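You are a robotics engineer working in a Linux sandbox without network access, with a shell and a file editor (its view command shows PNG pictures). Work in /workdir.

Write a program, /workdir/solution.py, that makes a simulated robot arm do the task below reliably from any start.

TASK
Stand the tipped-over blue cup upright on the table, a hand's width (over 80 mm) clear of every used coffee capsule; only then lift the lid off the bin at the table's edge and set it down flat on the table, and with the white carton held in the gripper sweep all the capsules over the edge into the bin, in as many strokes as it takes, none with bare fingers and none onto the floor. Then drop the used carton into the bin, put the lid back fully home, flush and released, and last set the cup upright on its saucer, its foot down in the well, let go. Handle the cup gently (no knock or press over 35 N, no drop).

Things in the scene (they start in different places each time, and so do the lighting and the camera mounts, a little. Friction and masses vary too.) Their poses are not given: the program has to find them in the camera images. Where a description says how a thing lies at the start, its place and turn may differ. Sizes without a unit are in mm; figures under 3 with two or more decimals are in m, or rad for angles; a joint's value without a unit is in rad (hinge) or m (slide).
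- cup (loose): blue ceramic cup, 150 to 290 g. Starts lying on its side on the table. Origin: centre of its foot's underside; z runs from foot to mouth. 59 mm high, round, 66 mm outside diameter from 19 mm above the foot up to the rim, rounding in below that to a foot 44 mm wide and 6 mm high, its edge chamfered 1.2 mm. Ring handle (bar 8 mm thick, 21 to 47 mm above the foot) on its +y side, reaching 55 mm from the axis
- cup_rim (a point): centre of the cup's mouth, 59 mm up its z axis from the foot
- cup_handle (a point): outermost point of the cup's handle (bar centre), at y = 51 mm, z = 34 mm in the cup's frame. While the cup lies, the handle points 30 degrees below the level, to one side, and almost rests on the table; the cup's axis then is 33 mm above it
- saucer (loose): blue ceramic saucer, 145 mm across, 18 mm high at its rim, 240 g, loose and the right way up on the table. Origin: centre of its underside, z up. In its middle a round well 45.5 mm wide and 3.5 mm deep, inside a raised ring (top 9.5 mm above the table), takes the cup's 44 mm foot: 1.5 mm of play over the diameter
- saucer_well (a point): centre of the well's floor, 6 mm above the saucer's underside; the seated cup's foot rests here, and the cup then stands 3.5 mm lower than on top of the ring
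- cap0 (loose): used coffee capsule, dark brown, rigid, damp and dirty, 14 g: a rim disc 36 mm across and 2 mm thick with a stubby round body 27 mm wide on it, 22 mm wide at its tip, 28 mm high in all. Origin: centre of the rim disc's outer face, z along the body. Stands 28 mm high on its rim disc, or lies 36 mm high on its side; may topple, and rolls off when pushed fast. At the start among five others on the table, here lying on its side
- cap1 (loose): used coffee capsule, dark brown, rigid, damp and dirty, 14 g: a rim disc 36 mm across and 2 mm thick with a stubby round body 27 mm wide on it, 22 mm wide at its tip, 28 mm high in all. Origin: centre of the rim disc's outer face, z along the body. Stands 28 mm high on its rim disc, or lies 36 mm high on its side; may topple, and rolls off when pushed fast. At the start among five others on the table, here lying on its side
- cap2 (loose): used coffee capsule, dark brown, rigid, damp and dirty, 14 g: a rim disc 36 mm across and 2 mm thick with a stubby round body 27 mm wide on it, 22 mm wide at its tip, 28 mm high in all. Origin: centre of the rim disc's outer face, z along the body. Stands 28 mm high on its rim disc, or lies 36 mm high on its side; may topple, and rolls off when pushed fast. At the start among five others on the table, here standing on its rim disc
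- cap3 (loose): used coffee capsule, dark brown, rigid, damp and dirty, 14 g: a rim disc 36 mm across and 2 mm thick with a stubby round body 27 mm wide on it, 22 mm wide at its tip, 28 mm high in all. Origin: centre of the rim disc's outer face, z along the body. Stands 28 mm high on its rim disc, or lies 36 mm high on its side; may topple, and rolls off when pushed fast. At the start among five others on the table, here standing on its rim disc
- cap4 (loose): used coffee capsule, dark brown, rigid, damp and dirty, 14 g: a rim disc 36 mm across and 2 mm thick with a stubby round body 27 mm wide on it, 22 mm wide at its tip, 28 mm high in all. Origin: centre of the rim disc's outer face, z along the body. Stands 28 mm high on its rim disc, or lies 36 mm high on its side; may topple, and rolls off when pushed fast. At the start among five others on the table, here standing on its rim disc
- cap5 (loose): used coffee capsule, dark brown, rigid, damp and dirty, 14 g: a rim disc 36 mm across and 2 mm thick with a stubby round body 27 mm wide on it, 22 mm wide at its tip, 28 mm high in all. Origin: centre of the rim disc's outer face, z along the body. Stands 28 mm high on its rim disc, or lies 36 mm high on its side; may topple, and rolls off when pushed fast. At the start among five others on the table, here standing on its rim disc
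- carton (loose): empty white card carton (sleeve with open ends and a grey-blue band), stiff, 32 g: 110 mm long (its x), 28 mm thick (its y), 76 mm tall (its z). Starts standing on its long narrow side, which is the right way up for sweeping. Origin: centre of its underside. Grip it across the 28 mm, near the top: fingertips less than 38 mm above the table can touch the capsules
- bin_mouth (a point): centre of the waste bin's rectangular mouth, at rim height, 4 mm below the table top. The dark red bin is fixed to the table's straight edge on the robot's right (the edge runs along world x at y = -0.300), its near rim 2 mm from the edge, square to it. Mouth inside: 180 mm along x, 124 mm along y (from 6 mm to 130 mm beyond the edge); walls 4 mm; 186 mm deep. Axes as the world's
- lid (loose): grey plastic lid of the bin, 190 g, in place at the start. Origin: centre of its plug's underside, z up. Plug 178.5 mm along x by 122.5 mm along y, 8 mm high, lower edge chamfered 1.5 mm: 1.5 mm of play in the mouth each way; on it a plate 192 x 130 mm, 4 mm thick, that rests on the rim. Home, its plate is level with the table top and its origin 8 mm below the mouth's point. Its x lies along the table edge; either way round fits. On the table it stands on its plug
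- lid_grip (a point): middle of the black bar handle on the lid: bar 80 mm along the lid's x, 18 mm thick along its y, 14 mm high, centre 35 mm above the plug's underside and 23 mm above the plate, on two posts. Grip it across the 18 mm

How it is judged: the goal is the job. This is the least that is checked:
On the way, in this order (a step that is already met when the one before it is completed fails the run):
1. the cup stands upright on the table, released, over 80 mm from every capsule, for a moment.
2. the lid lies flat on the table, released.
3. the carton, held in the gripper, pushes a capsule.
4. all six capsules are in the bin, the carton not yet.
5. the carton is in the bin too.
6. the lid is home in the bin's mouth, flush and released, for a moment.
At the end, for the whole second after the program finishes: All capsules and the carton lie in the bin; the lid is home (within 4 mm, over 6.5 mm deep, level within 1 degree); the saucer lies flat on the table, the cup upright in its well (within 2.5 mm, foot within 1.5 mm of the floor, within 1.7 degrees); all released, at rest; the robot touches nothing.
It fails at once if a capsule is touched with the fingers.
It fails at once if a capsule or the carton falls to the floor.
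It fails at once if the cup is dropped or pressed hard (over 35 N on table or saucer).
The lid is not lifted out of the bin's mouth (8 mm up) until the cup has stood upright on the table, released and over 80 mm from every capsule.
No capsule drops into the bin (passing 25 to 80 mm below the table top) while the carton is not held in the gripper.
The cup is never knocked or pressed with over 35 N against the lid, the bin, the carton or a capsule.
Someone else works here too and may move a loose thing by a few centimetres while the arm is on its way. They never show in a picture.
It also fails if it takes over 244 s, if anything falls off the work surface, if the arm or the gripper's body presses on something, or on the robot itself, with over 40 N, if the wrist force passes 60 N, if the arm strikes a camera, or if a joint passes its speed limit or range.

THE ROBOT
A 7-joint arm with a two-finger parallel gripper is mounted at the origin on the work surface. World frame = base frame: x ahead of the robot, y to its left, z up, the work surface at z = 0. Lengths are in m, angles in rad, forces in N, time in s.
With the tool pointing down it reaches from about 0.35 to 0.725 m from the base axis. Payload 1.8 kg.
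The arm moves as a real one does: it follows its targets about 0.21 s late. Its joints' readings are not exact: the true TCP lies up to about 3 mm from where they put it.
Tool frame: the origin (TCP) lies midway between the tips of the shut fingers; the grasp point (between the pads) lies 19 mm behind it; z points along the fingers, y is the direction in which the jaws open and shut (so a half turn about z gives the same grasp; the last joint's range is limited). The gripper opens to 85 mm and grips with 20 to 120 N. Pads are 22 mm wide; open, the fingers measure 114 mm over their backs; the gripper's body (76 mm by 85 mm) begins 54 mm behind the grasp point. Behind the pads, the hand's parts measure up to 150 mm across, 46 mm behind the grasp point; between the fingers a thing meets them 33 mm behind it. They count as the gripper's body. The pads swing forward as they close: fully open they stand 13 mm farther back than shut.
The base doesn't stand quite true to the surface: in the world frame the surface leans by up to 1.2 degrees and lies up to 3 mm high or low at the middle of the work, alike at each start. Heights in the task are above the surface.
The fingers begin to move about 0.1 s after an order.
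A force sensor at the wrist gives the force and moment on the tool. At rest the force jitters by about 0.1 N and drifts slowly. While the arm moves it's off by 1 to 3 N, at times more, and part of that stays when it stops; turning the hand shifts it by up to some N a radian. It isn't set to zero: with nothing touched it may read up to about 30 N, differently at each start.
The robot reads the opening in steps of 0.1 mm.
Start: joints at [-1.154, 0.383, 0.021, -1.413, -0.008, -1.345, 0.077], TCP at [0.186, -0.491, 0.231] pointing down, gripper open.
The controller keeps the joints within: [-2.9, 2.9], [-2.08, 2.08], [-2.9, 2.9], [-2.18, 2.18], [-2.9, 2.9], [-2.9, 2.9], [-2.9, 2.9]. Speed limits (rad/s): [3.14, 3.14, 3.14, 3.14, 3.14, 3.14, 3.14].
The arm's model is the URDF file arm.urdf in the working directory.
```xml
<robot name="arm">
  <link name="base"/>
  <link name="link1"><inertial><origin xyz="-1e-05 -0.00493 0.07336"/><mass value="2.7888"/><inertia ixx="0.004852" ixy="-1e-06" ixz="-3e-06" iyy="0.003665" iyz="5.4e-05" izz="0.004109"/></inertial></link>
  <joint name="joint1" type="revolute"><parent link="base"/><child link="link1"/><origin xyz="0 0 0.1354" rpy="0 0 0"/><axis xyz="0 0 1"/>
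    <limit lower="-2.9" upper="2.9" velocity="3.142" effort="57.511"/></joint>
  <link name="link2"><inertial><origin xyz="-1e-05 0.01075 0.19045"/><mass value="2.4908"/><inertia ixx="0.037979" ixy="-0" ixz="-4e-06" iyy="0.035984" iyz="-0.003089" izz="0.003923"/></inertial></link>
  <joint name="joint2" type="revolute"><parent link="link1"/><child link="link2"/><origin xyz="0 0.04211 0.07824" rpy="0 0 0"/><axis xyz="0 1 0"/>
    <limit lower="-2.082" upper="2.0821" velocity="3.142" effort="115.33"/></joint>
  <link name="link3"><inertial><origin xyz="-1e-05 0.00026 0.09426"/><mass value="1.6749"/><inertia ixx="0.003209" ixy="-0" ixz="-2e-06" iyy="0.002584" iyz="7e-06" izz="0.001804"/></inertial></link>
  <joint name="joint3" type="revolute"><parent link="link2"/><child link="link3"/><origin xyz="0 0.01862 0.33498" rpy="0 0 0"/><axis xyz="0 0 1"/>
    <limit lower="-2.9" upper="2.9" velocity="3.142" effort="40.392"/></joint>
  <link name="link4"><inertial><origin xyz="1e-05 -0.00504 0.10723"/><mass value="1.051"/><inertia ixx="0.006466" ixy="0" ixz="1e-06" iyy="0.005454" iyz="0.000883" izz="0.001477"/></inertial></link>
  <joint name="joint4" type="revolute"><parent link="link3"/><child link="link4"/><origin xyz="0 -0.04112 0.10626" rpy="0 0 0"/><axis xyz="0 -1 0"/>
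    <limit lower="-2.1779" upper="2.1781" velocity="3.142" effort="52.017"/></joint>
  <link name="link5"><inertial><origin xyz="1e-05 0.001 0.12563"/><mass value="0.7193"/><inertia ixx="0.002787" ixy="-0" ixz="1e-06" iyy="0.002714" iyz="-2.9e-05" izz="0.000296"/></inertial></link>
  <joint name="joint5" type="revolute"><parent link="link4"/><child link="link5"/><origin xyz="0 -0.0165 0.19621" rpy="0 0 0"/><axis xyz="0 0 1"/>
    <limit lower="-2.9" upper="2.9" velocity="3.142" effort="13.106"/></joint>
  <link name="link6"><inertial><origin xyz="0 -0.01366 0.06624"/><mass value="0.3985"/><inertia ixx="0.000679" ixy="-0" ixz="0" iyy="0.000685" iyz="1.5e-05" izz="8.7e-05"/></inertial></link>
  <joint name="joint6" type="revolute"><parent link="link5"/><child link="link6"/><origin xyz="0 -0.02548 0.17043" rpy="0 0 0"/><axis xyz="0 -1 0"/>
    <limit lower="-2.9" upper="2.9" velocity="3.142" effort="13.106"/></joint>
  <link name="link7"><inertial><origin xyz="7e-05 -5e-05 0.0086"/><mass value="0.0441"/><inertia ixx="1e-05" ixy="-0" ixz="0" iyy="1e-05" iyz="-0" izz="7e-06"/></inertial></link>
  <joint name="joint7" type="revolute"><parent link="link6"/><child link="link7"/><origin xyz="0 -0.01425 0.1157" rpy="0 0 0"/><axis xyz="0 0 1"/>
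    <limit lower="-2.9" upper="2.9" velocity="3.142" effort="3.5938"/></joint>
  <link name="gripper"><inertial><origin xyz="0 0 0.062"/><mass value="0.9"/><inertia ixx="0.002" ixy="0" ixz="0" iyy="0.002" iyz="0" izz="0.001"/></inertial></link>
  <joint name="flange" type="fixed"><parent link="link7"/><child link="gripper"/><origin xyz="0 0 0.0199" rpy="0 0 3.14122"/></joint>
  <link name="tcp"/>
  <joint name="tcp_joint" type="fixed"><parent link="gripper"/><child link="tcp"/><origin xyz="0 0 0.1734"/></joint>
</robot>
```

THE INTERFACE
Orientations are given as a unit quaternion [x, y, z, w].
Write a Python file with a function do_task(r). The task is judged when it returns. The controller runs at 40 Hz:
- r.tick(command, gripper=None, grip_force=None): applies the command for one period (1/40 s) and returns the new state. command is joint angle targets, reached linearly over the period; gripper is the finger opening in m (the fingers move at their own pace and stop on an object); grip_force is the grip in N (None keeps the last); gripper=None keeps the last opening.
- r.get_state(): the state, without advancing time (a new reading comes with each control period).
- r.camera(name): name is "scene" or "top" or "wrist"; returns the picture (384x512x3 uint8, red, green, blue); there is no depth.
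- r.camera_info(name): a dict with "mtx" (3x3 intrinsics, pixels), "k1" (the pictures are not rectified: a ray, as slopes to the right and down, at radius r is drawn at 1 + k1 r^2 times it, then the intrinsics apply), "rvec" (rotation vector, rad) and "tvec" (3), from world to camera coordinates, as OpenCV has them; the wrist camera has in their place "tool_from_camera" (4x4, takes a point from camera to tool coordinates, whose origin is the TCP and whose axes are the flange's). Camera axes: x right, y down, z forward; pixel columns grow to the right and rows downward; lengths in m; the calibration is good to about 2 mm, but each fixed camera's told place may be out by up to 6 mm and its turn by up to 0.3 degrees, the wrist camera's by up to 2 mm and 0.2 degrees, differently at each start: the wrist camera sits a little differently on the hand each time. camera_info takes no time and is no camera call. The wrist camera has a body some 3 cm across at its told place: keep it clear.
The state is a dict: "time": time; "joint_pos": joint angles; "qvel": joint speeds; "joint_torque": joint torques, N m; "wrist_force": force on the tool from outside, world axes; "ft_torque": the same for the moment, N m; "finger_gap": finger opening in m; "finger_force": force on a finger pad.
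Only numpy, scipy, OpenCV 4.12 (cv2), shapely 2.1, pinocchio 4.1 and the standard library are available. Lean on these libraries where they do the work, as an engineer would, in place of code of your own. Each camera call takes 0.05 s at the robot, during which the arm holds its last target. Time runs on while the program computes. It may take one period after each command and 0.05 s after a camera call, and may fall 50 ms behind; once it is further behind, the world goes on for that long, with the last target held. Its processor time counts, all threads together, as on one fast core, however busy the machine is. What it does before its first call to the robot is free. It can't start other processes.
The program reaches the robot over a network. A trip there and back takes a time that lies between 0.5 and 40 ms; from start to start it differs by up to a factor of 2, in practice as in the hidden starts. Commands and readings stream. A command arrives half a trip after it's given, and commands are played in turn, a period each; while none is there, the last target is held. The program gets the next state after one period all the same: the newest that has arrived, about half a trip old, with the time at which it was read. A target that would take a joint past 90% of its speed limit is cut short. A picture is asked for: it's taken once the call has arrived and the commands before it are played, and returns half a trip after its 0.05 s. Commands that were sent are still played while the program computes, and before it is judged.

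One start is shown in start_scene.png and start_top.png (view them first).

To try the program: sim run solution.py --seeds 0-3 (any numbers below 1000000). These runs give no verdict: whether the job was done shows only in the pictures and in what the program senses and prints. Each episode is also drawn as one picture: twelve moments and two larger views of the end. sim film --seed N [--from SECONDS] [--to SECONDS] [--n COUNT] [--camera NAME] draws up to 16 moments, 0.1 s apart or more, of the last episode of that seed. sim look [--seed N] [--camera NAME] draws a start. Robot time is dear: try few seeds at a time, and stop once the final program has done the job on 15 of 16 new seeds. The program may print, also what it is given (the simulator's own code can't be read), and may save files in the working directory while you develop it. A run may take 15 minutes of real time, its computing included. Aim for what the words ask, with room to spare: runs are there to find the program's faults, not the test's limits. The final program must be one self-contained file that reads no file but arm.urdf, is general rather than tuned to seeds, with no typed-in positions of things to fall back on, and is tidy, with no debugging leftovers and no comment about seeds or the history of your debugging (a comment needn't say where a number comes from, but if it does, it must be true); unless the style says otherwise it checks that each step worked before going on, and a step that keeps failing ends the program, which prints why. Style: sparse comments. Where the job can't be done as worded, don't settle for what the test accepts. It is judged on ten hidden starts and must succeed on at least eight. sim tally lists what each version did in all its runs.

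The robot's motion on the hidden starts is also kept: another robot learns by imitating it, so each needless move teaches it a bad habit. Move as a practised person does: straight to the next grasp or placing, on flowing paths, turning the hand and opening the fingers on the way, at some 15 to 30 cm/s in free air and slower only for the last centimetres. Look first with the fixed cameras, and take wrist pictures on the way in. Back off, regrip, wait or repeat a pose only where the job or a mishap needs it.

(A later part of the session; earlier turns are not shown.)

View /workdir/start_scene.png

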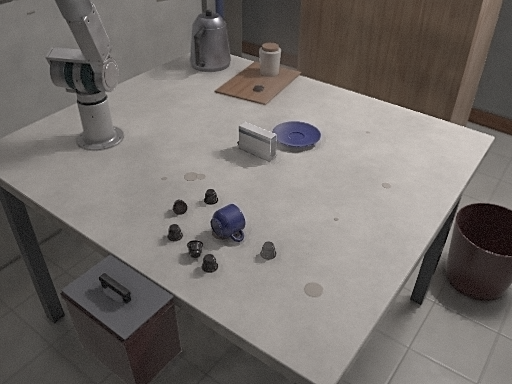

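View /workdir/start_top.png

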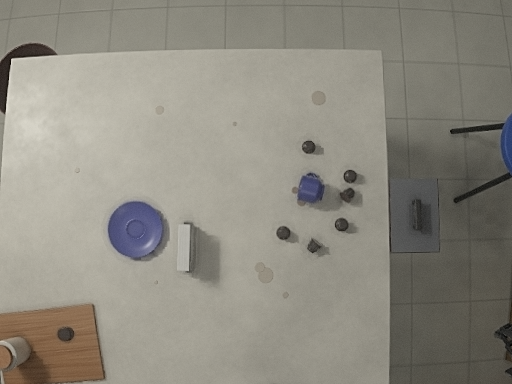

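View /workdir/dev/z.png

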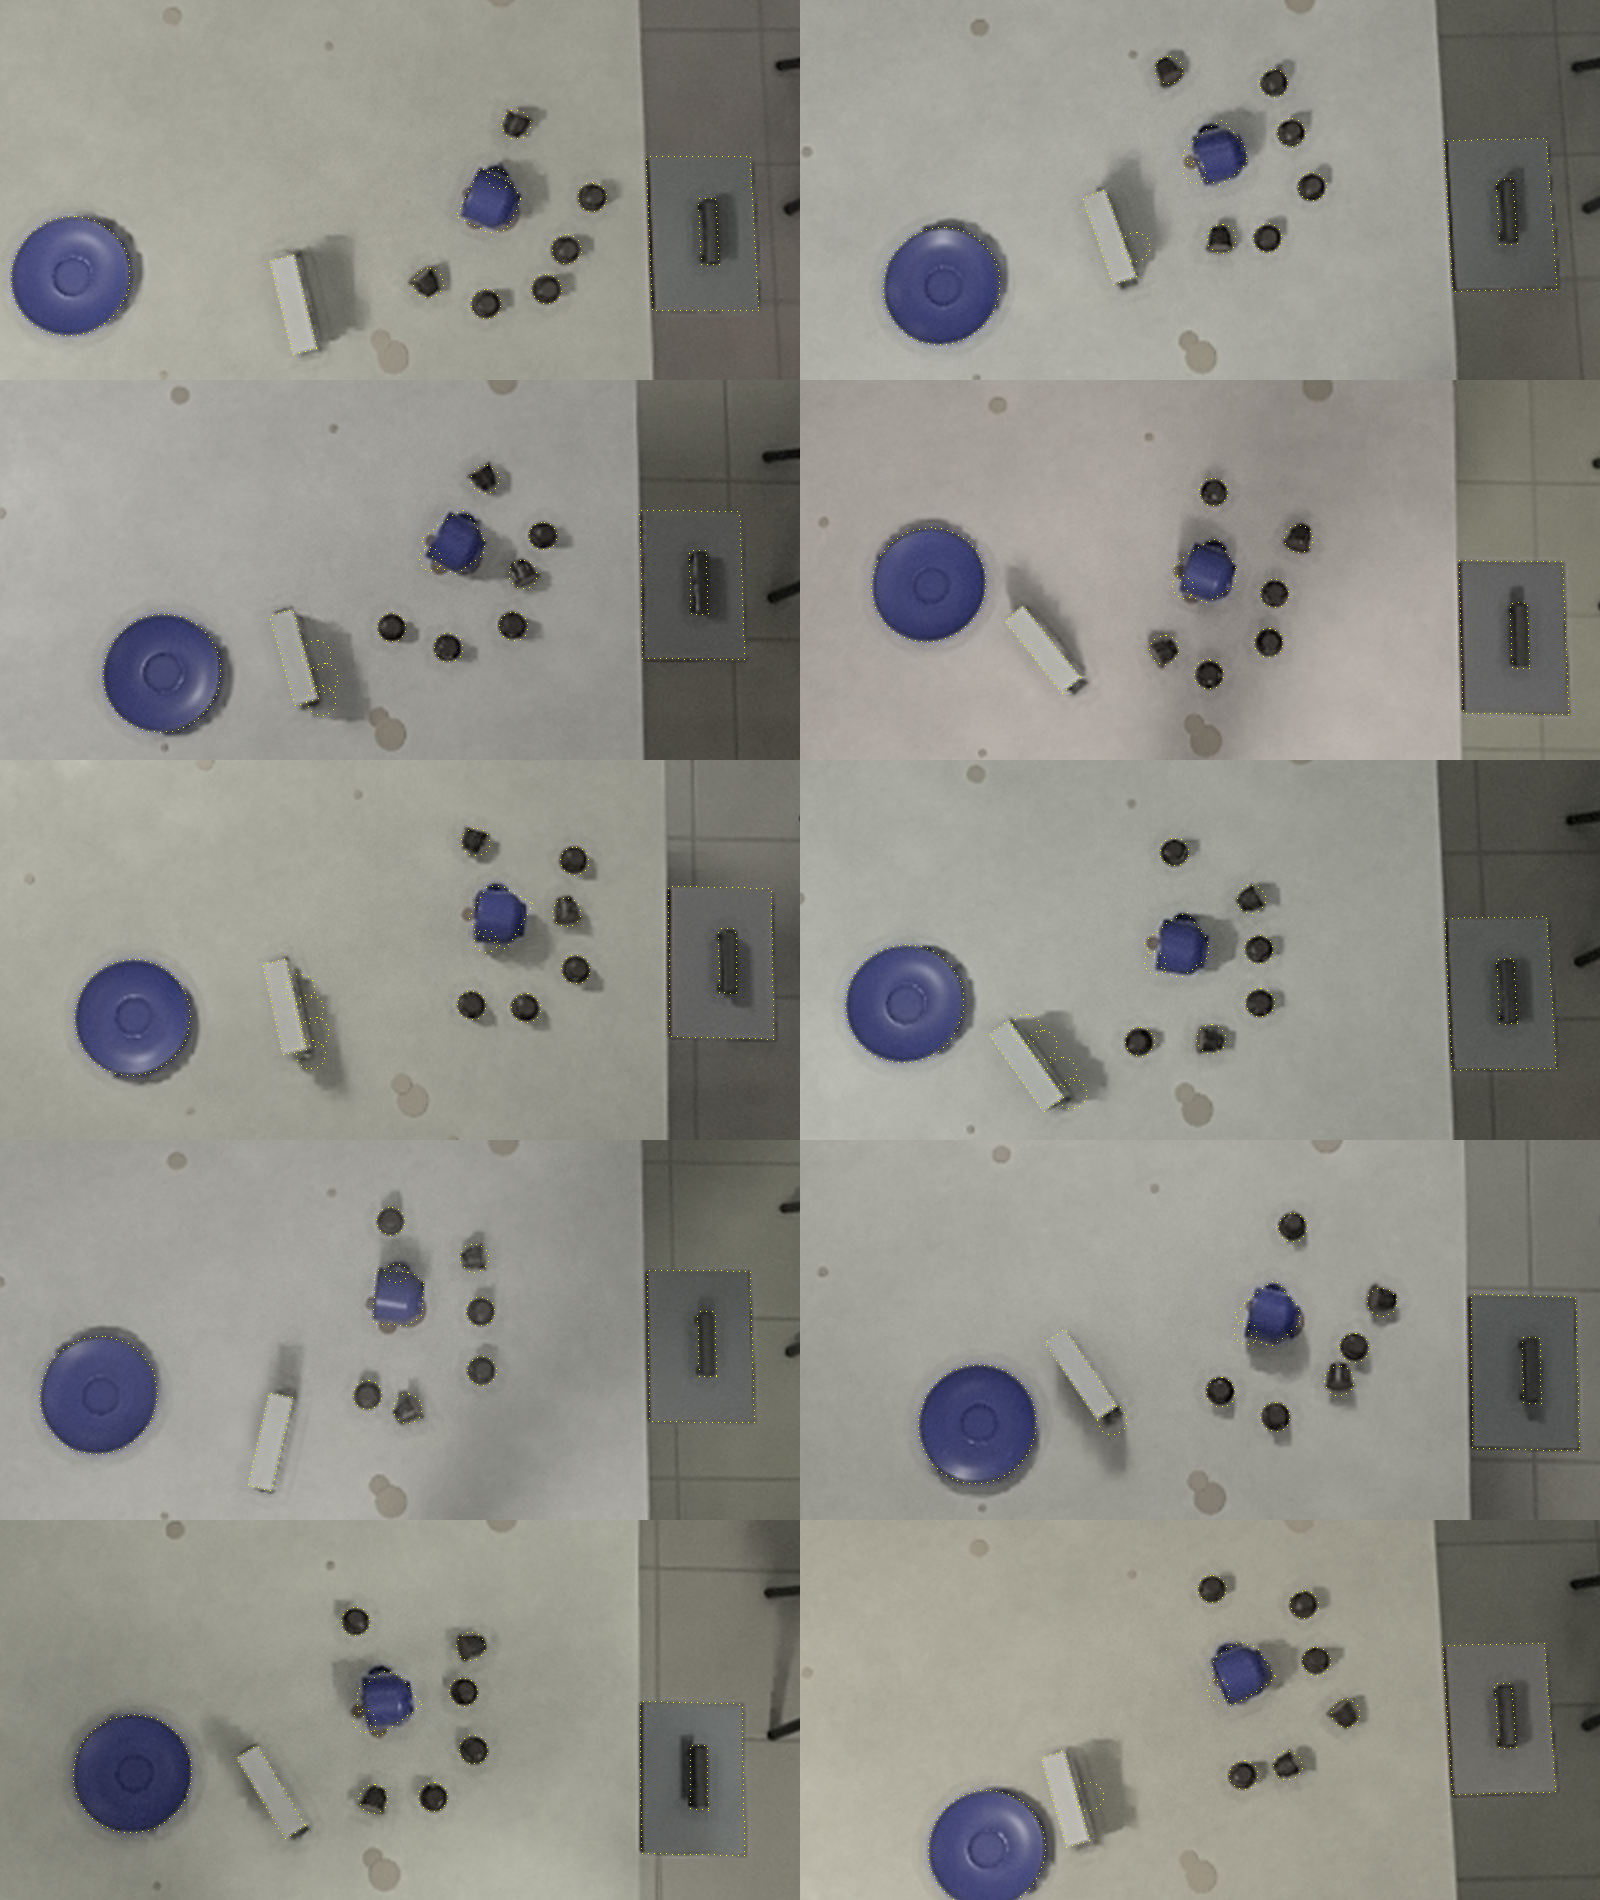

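```bash
cd /workdir; sed -i 's/^TABLE_PLANE = .*/TABLE_PLANE = (-0.0090, 0.0144, 0.0033)/' dev/p1_head.py; cat > dev/vt2.py <<'E'
import sys;sys.path.insert(0,"dev")
from vt import *
import ident
rows=[]
for k in (1,4,6,8):
    d=pickle.load(open(f"data/start{k}.pkl","rb"));top=fixed(d["top_info"],d["top"][0]);sc=fixed(d["scene_info"],d["scene"][0])
    b=nearest_blob(top,.03,None,(.002,.009));row=[]
    for v in(top,sc):
        u,w=v.project(np.r_[b[0],.03]).astype(int);s=np.s_[w-30:w+30,u-30:u+30]
        for im in(v.image[s][...,::-1],cv2.cvtColor(np.clip(v.blue[s]*3+40,0,255).astype(np.uint8),8),cv2.cvtColor(v.blue_mask[s]*255,8)):row.append(cv2.resize(im,(250,250),interpolation=0))
    rows.append(np.hstack(row))
cv2.imwrite("dev/z.png",np.vstack(rows))
d=pickle.load(open("data/ident.pkl","rb"));L=Lens(d["info"]["wrist"]);HE=d["info"]["wrist"]["tool_from_camera"]
ts=np.array([l[1]["time"] for l in d["log"]]);qs=np.array([l[1]["joint_pos"] for l in d["log"]])
out=[]
for p in d["pics"]:
  if p["cam"]!="wrist":continue
  if p["tag"]!="mov":tag=p["tag"]
  else: tag=[x["tag"] for x in d["pics"] if x["n"]>p["n"] and x["tag"]!="mov"][0]
  for back in((0,.025,.05) if p["tag"]=="mov" else (0,)):
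    q=p["b"]["joint_pos"]+(p["a"]["joint_pos"]-p["b"]["joint_pos"])*back/(p["b"]["time"]-p["a"]["time"])
    a,R=ident.fk(q);T=np.eye(4);T[:3,:3]=R;T[:3,3]=a
    v=L.view(p["im"],TABLE_FROM_BASE@T@HE);t=time.time()
    if tag=="lid":o=track_lid(v,flat(.5045,-.3645,-.012));parts=LID_PARTS
    if tag=="cup":o=locate_cup([v],[lying_cup(0,0,a,-1) for a in np.radians(np.arange(30,110,8))],np.array([.54,-.1]));parts=CUP_PARTS
    if tag=="carton":o=track_carton(v,flat(.42,.137,0,.24));parts=CARTON_PARTS
    if tag=="saucer":o=locate_saucer(v,np.array([.456,.414]));parts=SAUCER_PARTS
    print(tag,p["tag"],back,fmt(o),round((time.time()-t)*1e3),"ms",o is not None and round(fit_outline(v,parts,o,spans=(2.5,))[1],2))
    if p["tag"]!="mov" and o is not None:
        u,w=(v.project(o[:3,3]+[0,0,.02])*3).astype(int);im=np.pad(draw(v,[(x.points,o) for x in parts]+([(CUP_HANDLE,o)] if tag=="cup" else []),3),((400,400),(400,400),(0,0)));out.append(im[w:w+800,u+50:u+750])
cv2.imwrite("dev/z2.png",np.hstack([out[i] for i in(1,3)]))
E
python3 dev/vt2.py
```

View /workdir/dev/z.png

View /workdir/dev/z2.png

```text
lid lid 0 [ 495.7 -367.8  -12.5] -0.3 23 ms 0.89
lid mov 0 [ 502.4 -370.   -13.6] -0.2 54 ms 0.82
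lid mov 0.025 [ 500.5 -369.5  -10.5] -0.2 53 ms 0.82
lid mov 0.05 [ 495.7 -367.9  -12.7] -0.2 10 ms 0.9
Traceback (most recent call last):
  File "/workdir/dev/vt2.py", line 24, in <module>
    if tag=="lid":o=track_lid(v,flat(.5045,-.3645,-.012));parts=LID_PARTS
                    ~~~~~~~~~^^^^^^^^^^^^^^^^^^^^^^^^^^^^
  File "<string>", line 301, in track_lid
  File "<string>", line 285, in track
  File "<string>", line 238, in fit_outline
  File "<string>", line 238, in <genexpr>
  File "<string>", line 219, in find_edges
  File "<string>", line 204, in outline
IndexError: index 4 is out of bounds for axis 0 with size 4
```

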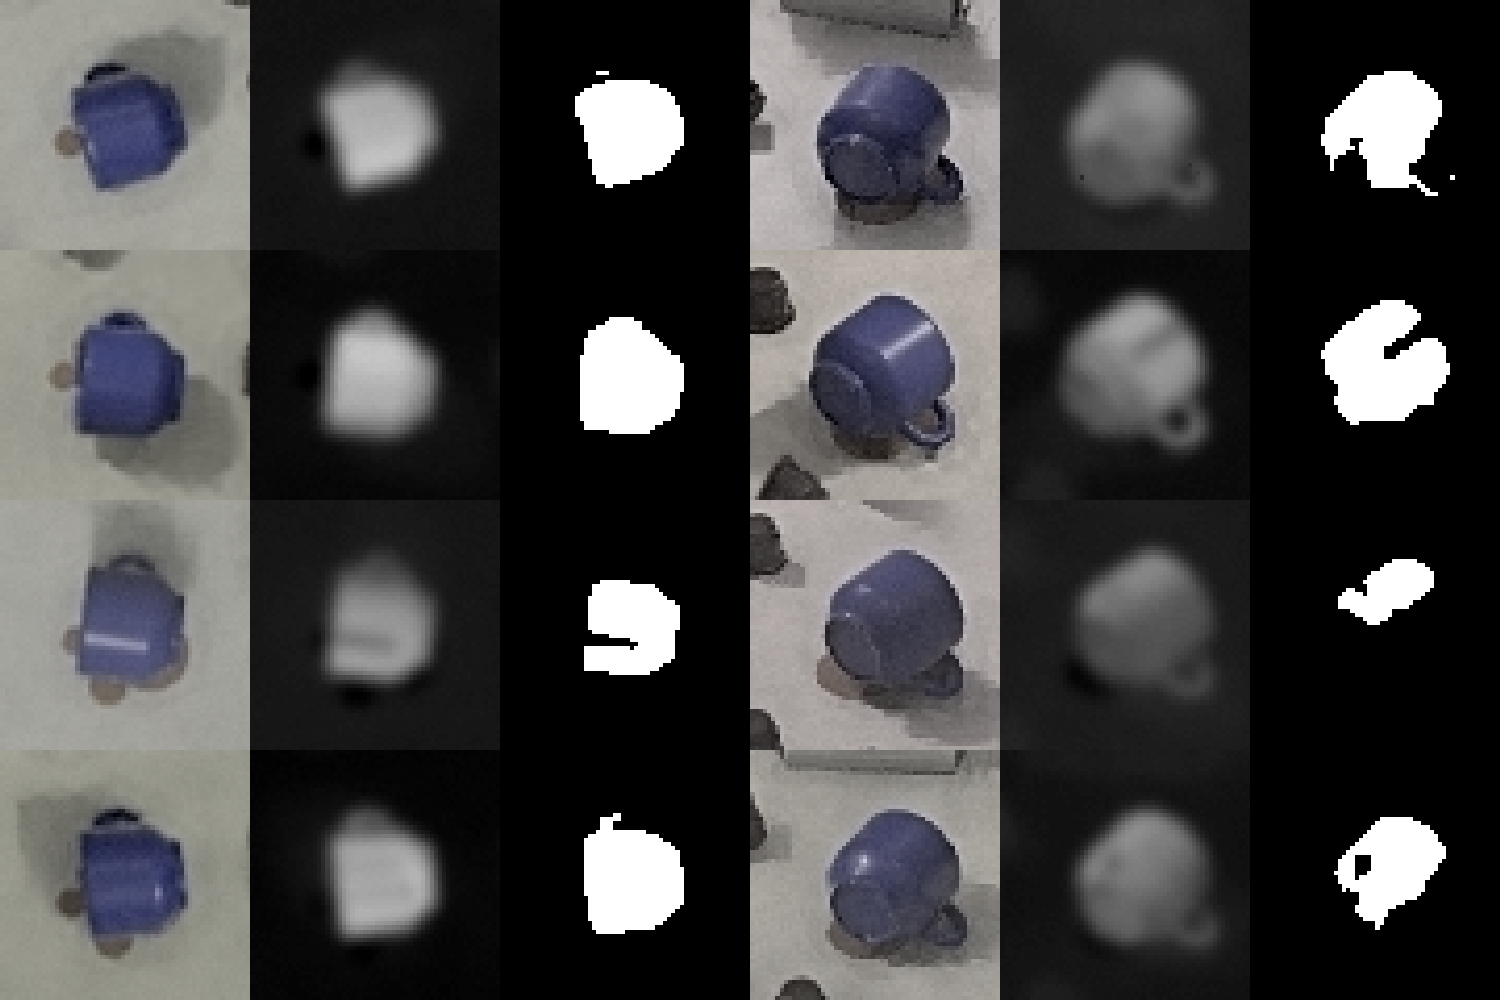

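```text
The path /workdir/dev/z2.png does not exist. Please provide a valid path.
```

```bash
cd /workdir; python3 - <<'E'
s=open("dev/p2_vision.py").read()
s=s.replace('''        return blue - (red + green) / 2

    @cached_property
    def blue_mask(self):
        return (cv2.blur(self.blue, (3, 3)) > 0.2 * cv2.blur(self.grey, (3, 3)) + 4).astype(np.uint8) & self.clear
''','''        yellow = (red + green) / 2
        white = np.percentile(blue[::9, 4::9] / (yellow[::9, 4::9] + 1), 25)
        return blue - white * yellow

    @cached_property
    def blue_mask(self):
        return (self.blue > 0.14 * cv2.blur(self.grey, (3, 3)) + 6).astype(np.uint8) & self.clear
''')
s=s.replace('along = np.arange(0, ends[-1], max(spacing, ends[-1] / 200))','along = np.linspace(0, ends[-1], int(np.clip(ends[-1] / spacing, 8, 200)), endpoint=False)')
open("dev/p2_vision.py","w").write(s)
E
python3 dev/vt2.py; cp dev/z.png dev/z3.png; python3 dev/vt.py | cut -d' ' -f12-
```

View /workdir/dev/z3.png

View /workdir/dev/z2.png

```text
lid lid 0 [ 495.8 -367.8  -12.5] -0.3 19 ms 0.89
lid mov 0 [ 502.4 -370.   -13.6] -0.2 81 ms 0.82
lid mov 0.025 [ 500.4 -369.5  -10.5] -0.2 80 ms 0.82
lid mov 0.05 [ 495.7 -367.9  -12.7] -0.2 13 ms 0.9
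lid lid 0 [ 504.5 -368.1  -12.5] -0.2 80 ms 0.72
cup mov 0 [ 527.4 -122.2   32.8] -25.9 19 ms 0.59
cup mov 0.025 [ 528.  -125.6   32.5] -22.3 18 ms 0.71
cup mov 0.05 [ 527.5 -127.6   32.6] -21.0 18 ms 0.71
cup cup 0 [ 524.7 -127.3   32.2] -25.3 18 ms 0.89
cup mov 0 None 17 ms False
cup mov 0.025 [ 525.9 -128.5   32.3] -26.0 18 ms 0.71
cup mov 0.05 [ 524.9 -127.1   32. ] -24.9 18 ms 0.89
cup cup 0 [ 524.6 -128.    30.6] -24.4 20 ms 0.92
carton mov 0 [405.5 142.9   1.6] 14.5 42 ms 1.0
carton mov 0.025 [409.  138.4   1.7] 14.1 41 ms 1.0
carton mov 0.05 [412.5 133.8   1.7] 13.6 9 ms 1.0
carton carton 0 [412.1 133.5   1. ] 13.6 42 ms 1.0
carton mov 0 [412.6 133.4  -7.1] 13.7 10 ms 0.98
carton mov 0.025 [412.4 133.4  -3.2] 13.7 43 ms 0.98
carton mov 0.05 [412.2 133.4   1. ] 13.7 42 ms 0.99
carton carton 0 [412.5 133.4   0.9] 13.7 42 ms 0.99
saucer mov 0 [444.7 421.7  -2. ] -0.0 16 ms 1.0
saucer mov 0.025 [446.  415.3  -2.4] 0.0 16 ms 1.0
saucer mov 0.05 [447.6 408.9  -2.2] -0.0 16 ms 1.0
saucer saucer 0 [447.2 407.8  -1.7] 0.0 17 ms 1.0
saucer mov 0 [447.5 407.6 -13.6] 0.0 16 ms 1.0
saucer mov 0.025 [447.4 407.7  -8.4] -0.0 16 ms 1.0
saucer mov 0.05 [447.4 407.8  -3.4] -0.0 16 ms 1.0
saucer saucer 0 [447.6 407.9  -1.1] 0.0 17 ms 1.0
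504.8 -364.5  -12. ] -0.0 cup [ 524.2 -122.1   33. ] 55 sau [455.6 416.1   0.1] 0.0 [296.7  33.6  82.7  13.9  16.9] [98.6 98.4 98.3 98.  96.3 95.4 56.3]
-354.1  -12. ] -0.0 cup [602.6 -30.8  33. ] 103 sau [438.9 350.7   0.2] -0.0 [185.8  20.1  53.1  13.1  16.6] [98.9 98.5 98.4 98.3 98.2 97.9 56.3]
-365.6  -12. ] -0.0 cup [578.2 -85.2  33. ] 57 sau [428.  308.6   0.3] 0.0 [187.9  22.8  53.9  13.8  16.4] [99.  98.9 98.9 98.3 97.4 96.5 77.6 58.3 56.8]
481.  -365.9  -12. ] -0.0 cup [549.1  -6.5  33. ] 79 sau [534.7 371.6   0.1] 0.0 [184.4  22.1  54.4  13.   16.5] [98.3 97.7 97.6 97.2 96.7 95.2]
-371.6  -12. ] 0.0 cup [ 575.  -115.8   33. ] 75 sau [447.8 371.7  -0. ] -0.0 [165.1  13.5  38.8  10.5  14.8] [99.1 98.6 98.6 98.2 97.7 96.1]
-364.4  -12. ] 0.0 cup [551.8   6.4  33. ] 86 sau [484.9 382.3   0.2] 0.0 [198.   20.   52.5  13.4  16.6] [98.8 98.6 98.4 98.2 98.  95.9 89.5 86.7 71.  62.6]
 -12. ] -0.0 cup [603.6 -16.5  33. ] 93 sau [472.9 379.9   0.1] 0.0 [194.9  22.2  56.3  12.7  15.3] [97.7 97.1 97.  97.  92.1 89.3]
-370.9  -12. ] -0.0 cup [559.8 -80.4  33. ] 70 sau [432.3 306.1  -0.4] -0.0 [186.8  22.6  50.4  11.3  15.9] [99.7 98.9 98.8 98.7 98.7 95.7 63.2]
 -12. ] 0.0 cup [567.5 -11.3  33. ] 92 sau [468.  329.7  -0.3] -0.0 [187.   21.   51.4  12.4  15.5] [98.8 98.5 98.5 98.3 97.3 94.5]
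-364.   -12. ] 0.0 cup [614.9 -64.9  33. ] 103 sau [397.9 289.7   0.2] 0.0 [193.   21.3  50.8  11.7  15.4] [98.7 98.6 98.5 98.4 97.5 93.3 62.7]
```

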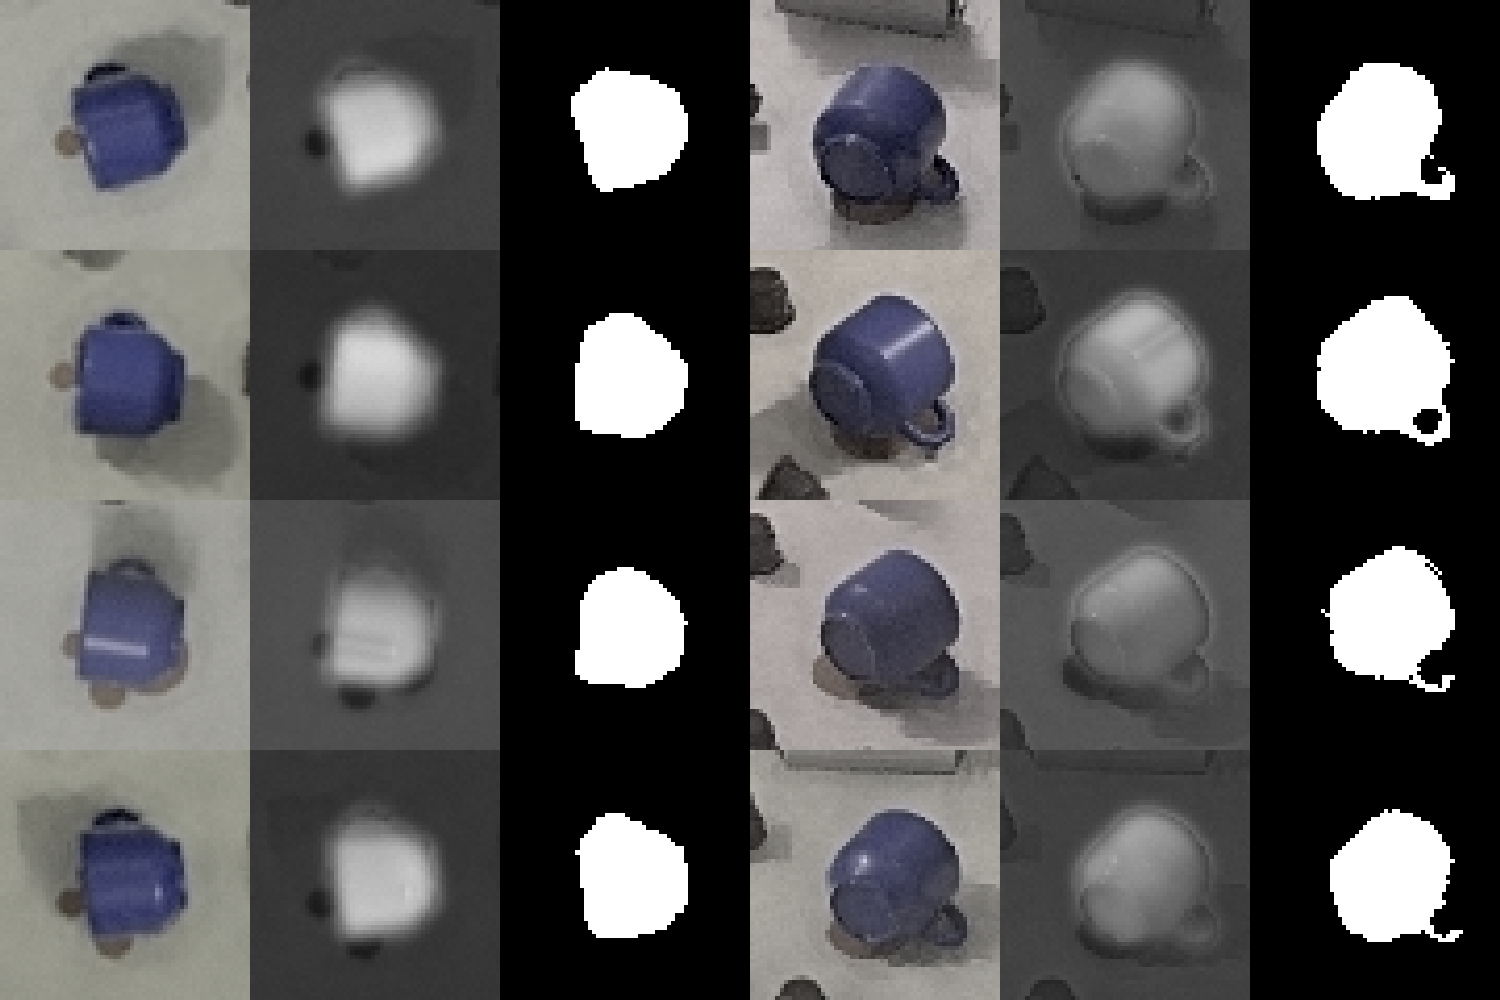

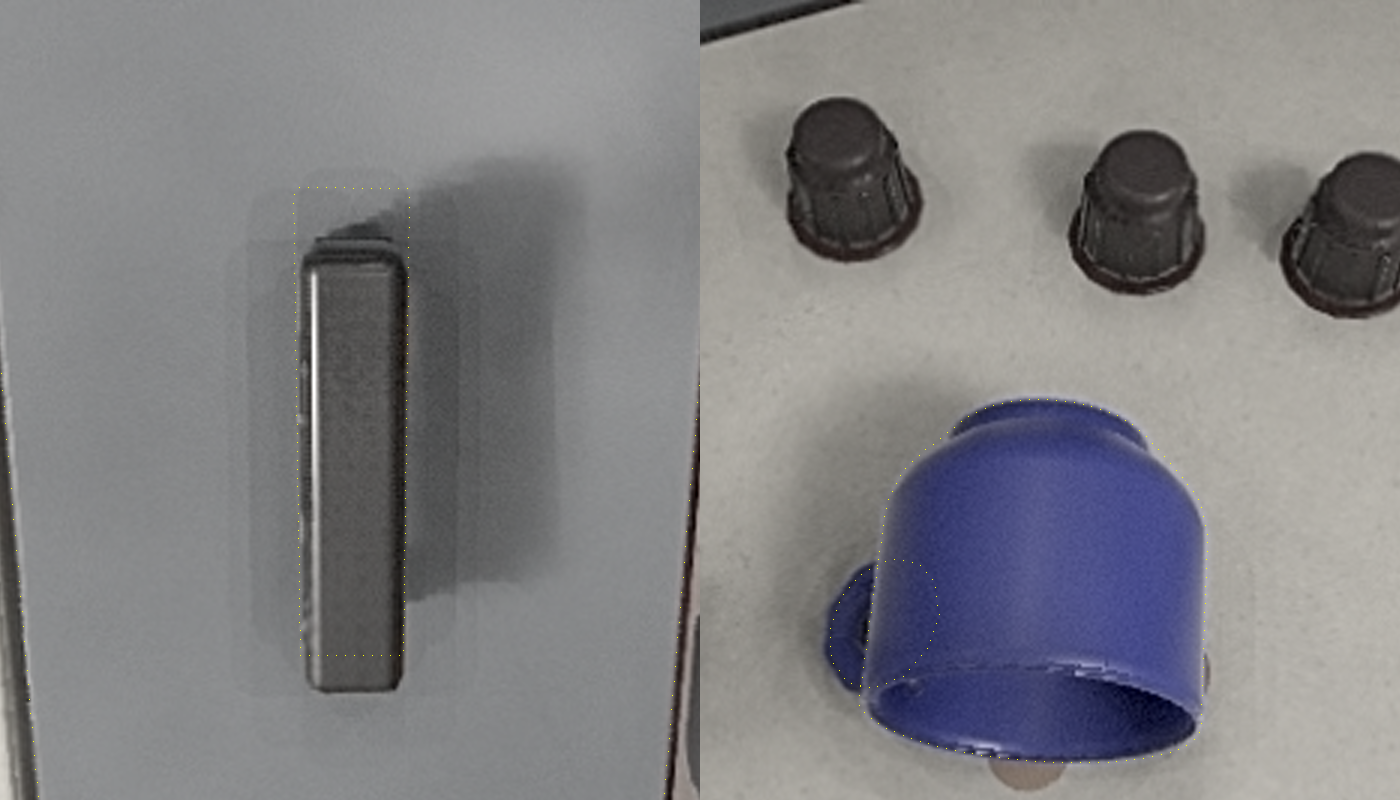

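```bash
cd /workdir; python3 - <<'E'
s=open("dev/p2_vision.py").read()
s=s.replace('''        yellow = (red + green) / 2
        white = np.percentile(blue[::9, 4::9] / (yellow[::9, 4::9] + 1), 25)
        return blue - white * yellow

    @cached_property
    def blue_mask(self):
        return (self.blue > 0.14 * cv2.blur(self.grey, (3, 3)) + 6).astype(np.uint8) & self.clear
''','''        return blue - (red + green) / 2

    @cached_property
    def blue_mask(self):
        grey, blue = self.grey[::8, ::8], self.blue[::8, ::8]
        bright = grey >= np.percentile(grey, 75)
        tint = np.median(blue[bright] / (grey[bright] + 1))
        return (self.blue > (0.14 + tint) * cv2.blur(self.grey, (3, 3)) + 6).astype(np.uint8) & self.clear
''')
s=s.replace('''    return pose, np.mean(strong & (np.abs(error - jacobian @ step) < 1.2))
''','''    matched = strong & (np.abs(error - jacobian @ step) < 1.2)
    axes = np.linalg.eigh(normals.T @ normals)[1]
    facing = (normals @ axes) ** 2 + 1e-6
    return pose, np.min(matched @ facing / facing.sum(0))
''').replace("spans=(8, 4, 2.5, 2.5)","spans=(16, 8, 4, 2.5)").replace("Also returns the share of outline matched.","\n\n    Also returns the share of the outline that is matched, in the direction in which it is least.\n    ").replace("edges. \n","edges.\n")
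s=s.replace("pose, match = fit_outline(views[0], CUP_PARTS, pose, 0.001, 1e-4 if upright else 0.2)","pose, match = fit_outline(views[0], CUP_PARTS, pose, 0.001, 1e-4 if upright else 0.2, (6, 4, 2.5))")
s=s.replace("shift(*centre), 0.002, 1e-4)","shift(*centre), 0.002, 1e-4, (6, 4, 2.5))")
open("dev/p2_vision.py","w").write(s)
s=open("dev/p1_head.py").read()
s=s.replace("shift(0, 0.040, 0.034) @ turn(y=np.pi / 2), lathe([(0.011, -0.004), (0.015, 0), (0.011, 0.004)], 12))","shift(0, 0.038, 0.034) @ turn(y=np.pi / 2), lathe([(0.013, -0.004), (0.017, 0), (0.013, 0.004)], 12))")
open("dev/p1_head.py","w").write(s)
E
python3 dev/vt2.py | grep -v "mov 0 \|0.025"; python3 dev/vt.py 
```

View /workdir/dev/z2.png

```text
lid lid 0 [ 495.8 -367.8  -12.5] -0.3 97 ms 0.66
lid mov 0.05 [ 495.7 -367.9  -12.8] -0.2 17 ms 0.75
lid lid 0 None 94 ms False
cup mov 0.05 None 18 ms False
cup cup 0 None 18 ms False
cup mov 0.05 None 18 ms False
cup cup 0 None 18 ms False
carton mov 0.05 [412.5 133.8   1.7] 13.6 10 ms 0.95
carton carton 0 [412.  133.5   1. ] 13.6 10 ms 1.0
carton mov 0.05 [412.2 133.4   1.1] 13.7 10 ms 0.96
carton carton 0 [412.5 133.4   0.9] 13.7 11 ms 0.97
saucer mov 0.05 [447.5 408.6  -1.6] -0.0 15 ms 1.0
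saucer saucer 0 [447.4 408.   -1.5] 0.0 15 ms 1.0
saucer mov 0.05 [447.5 408.   -3. ] 0.0 15 ms 1.0
saucer saucer 0 [447.7 408.1  -0.9] 0.0 16 ms 1.0
0 carton [420.  137.3   0.1] 14.0 lid [ 504.8 -364.5  -12. ] -0.0 cup [ 528.8 -124.4   33. ] 58 sau [456.4 414.7  -0.5] -0.0 [274.7  32.2  69.    8.9  14.5] [98.6 98.3 98.3 98.3 96.7 95.3]
Traceback (most recent call last):
  File "/workdir/dev/vt.py", line 21, in <module>
    cup=locate_cup([top,sc],SH);t+=[time.time()];sa=locate_saucer(top);t+=[time.time()];caps=find_capsules(top,cup[:2,3],.25);t+=[time.time()]
                                                                                                               ~~~^^^^^^
TypeError: 'NoneType' object is not subscriptable
```

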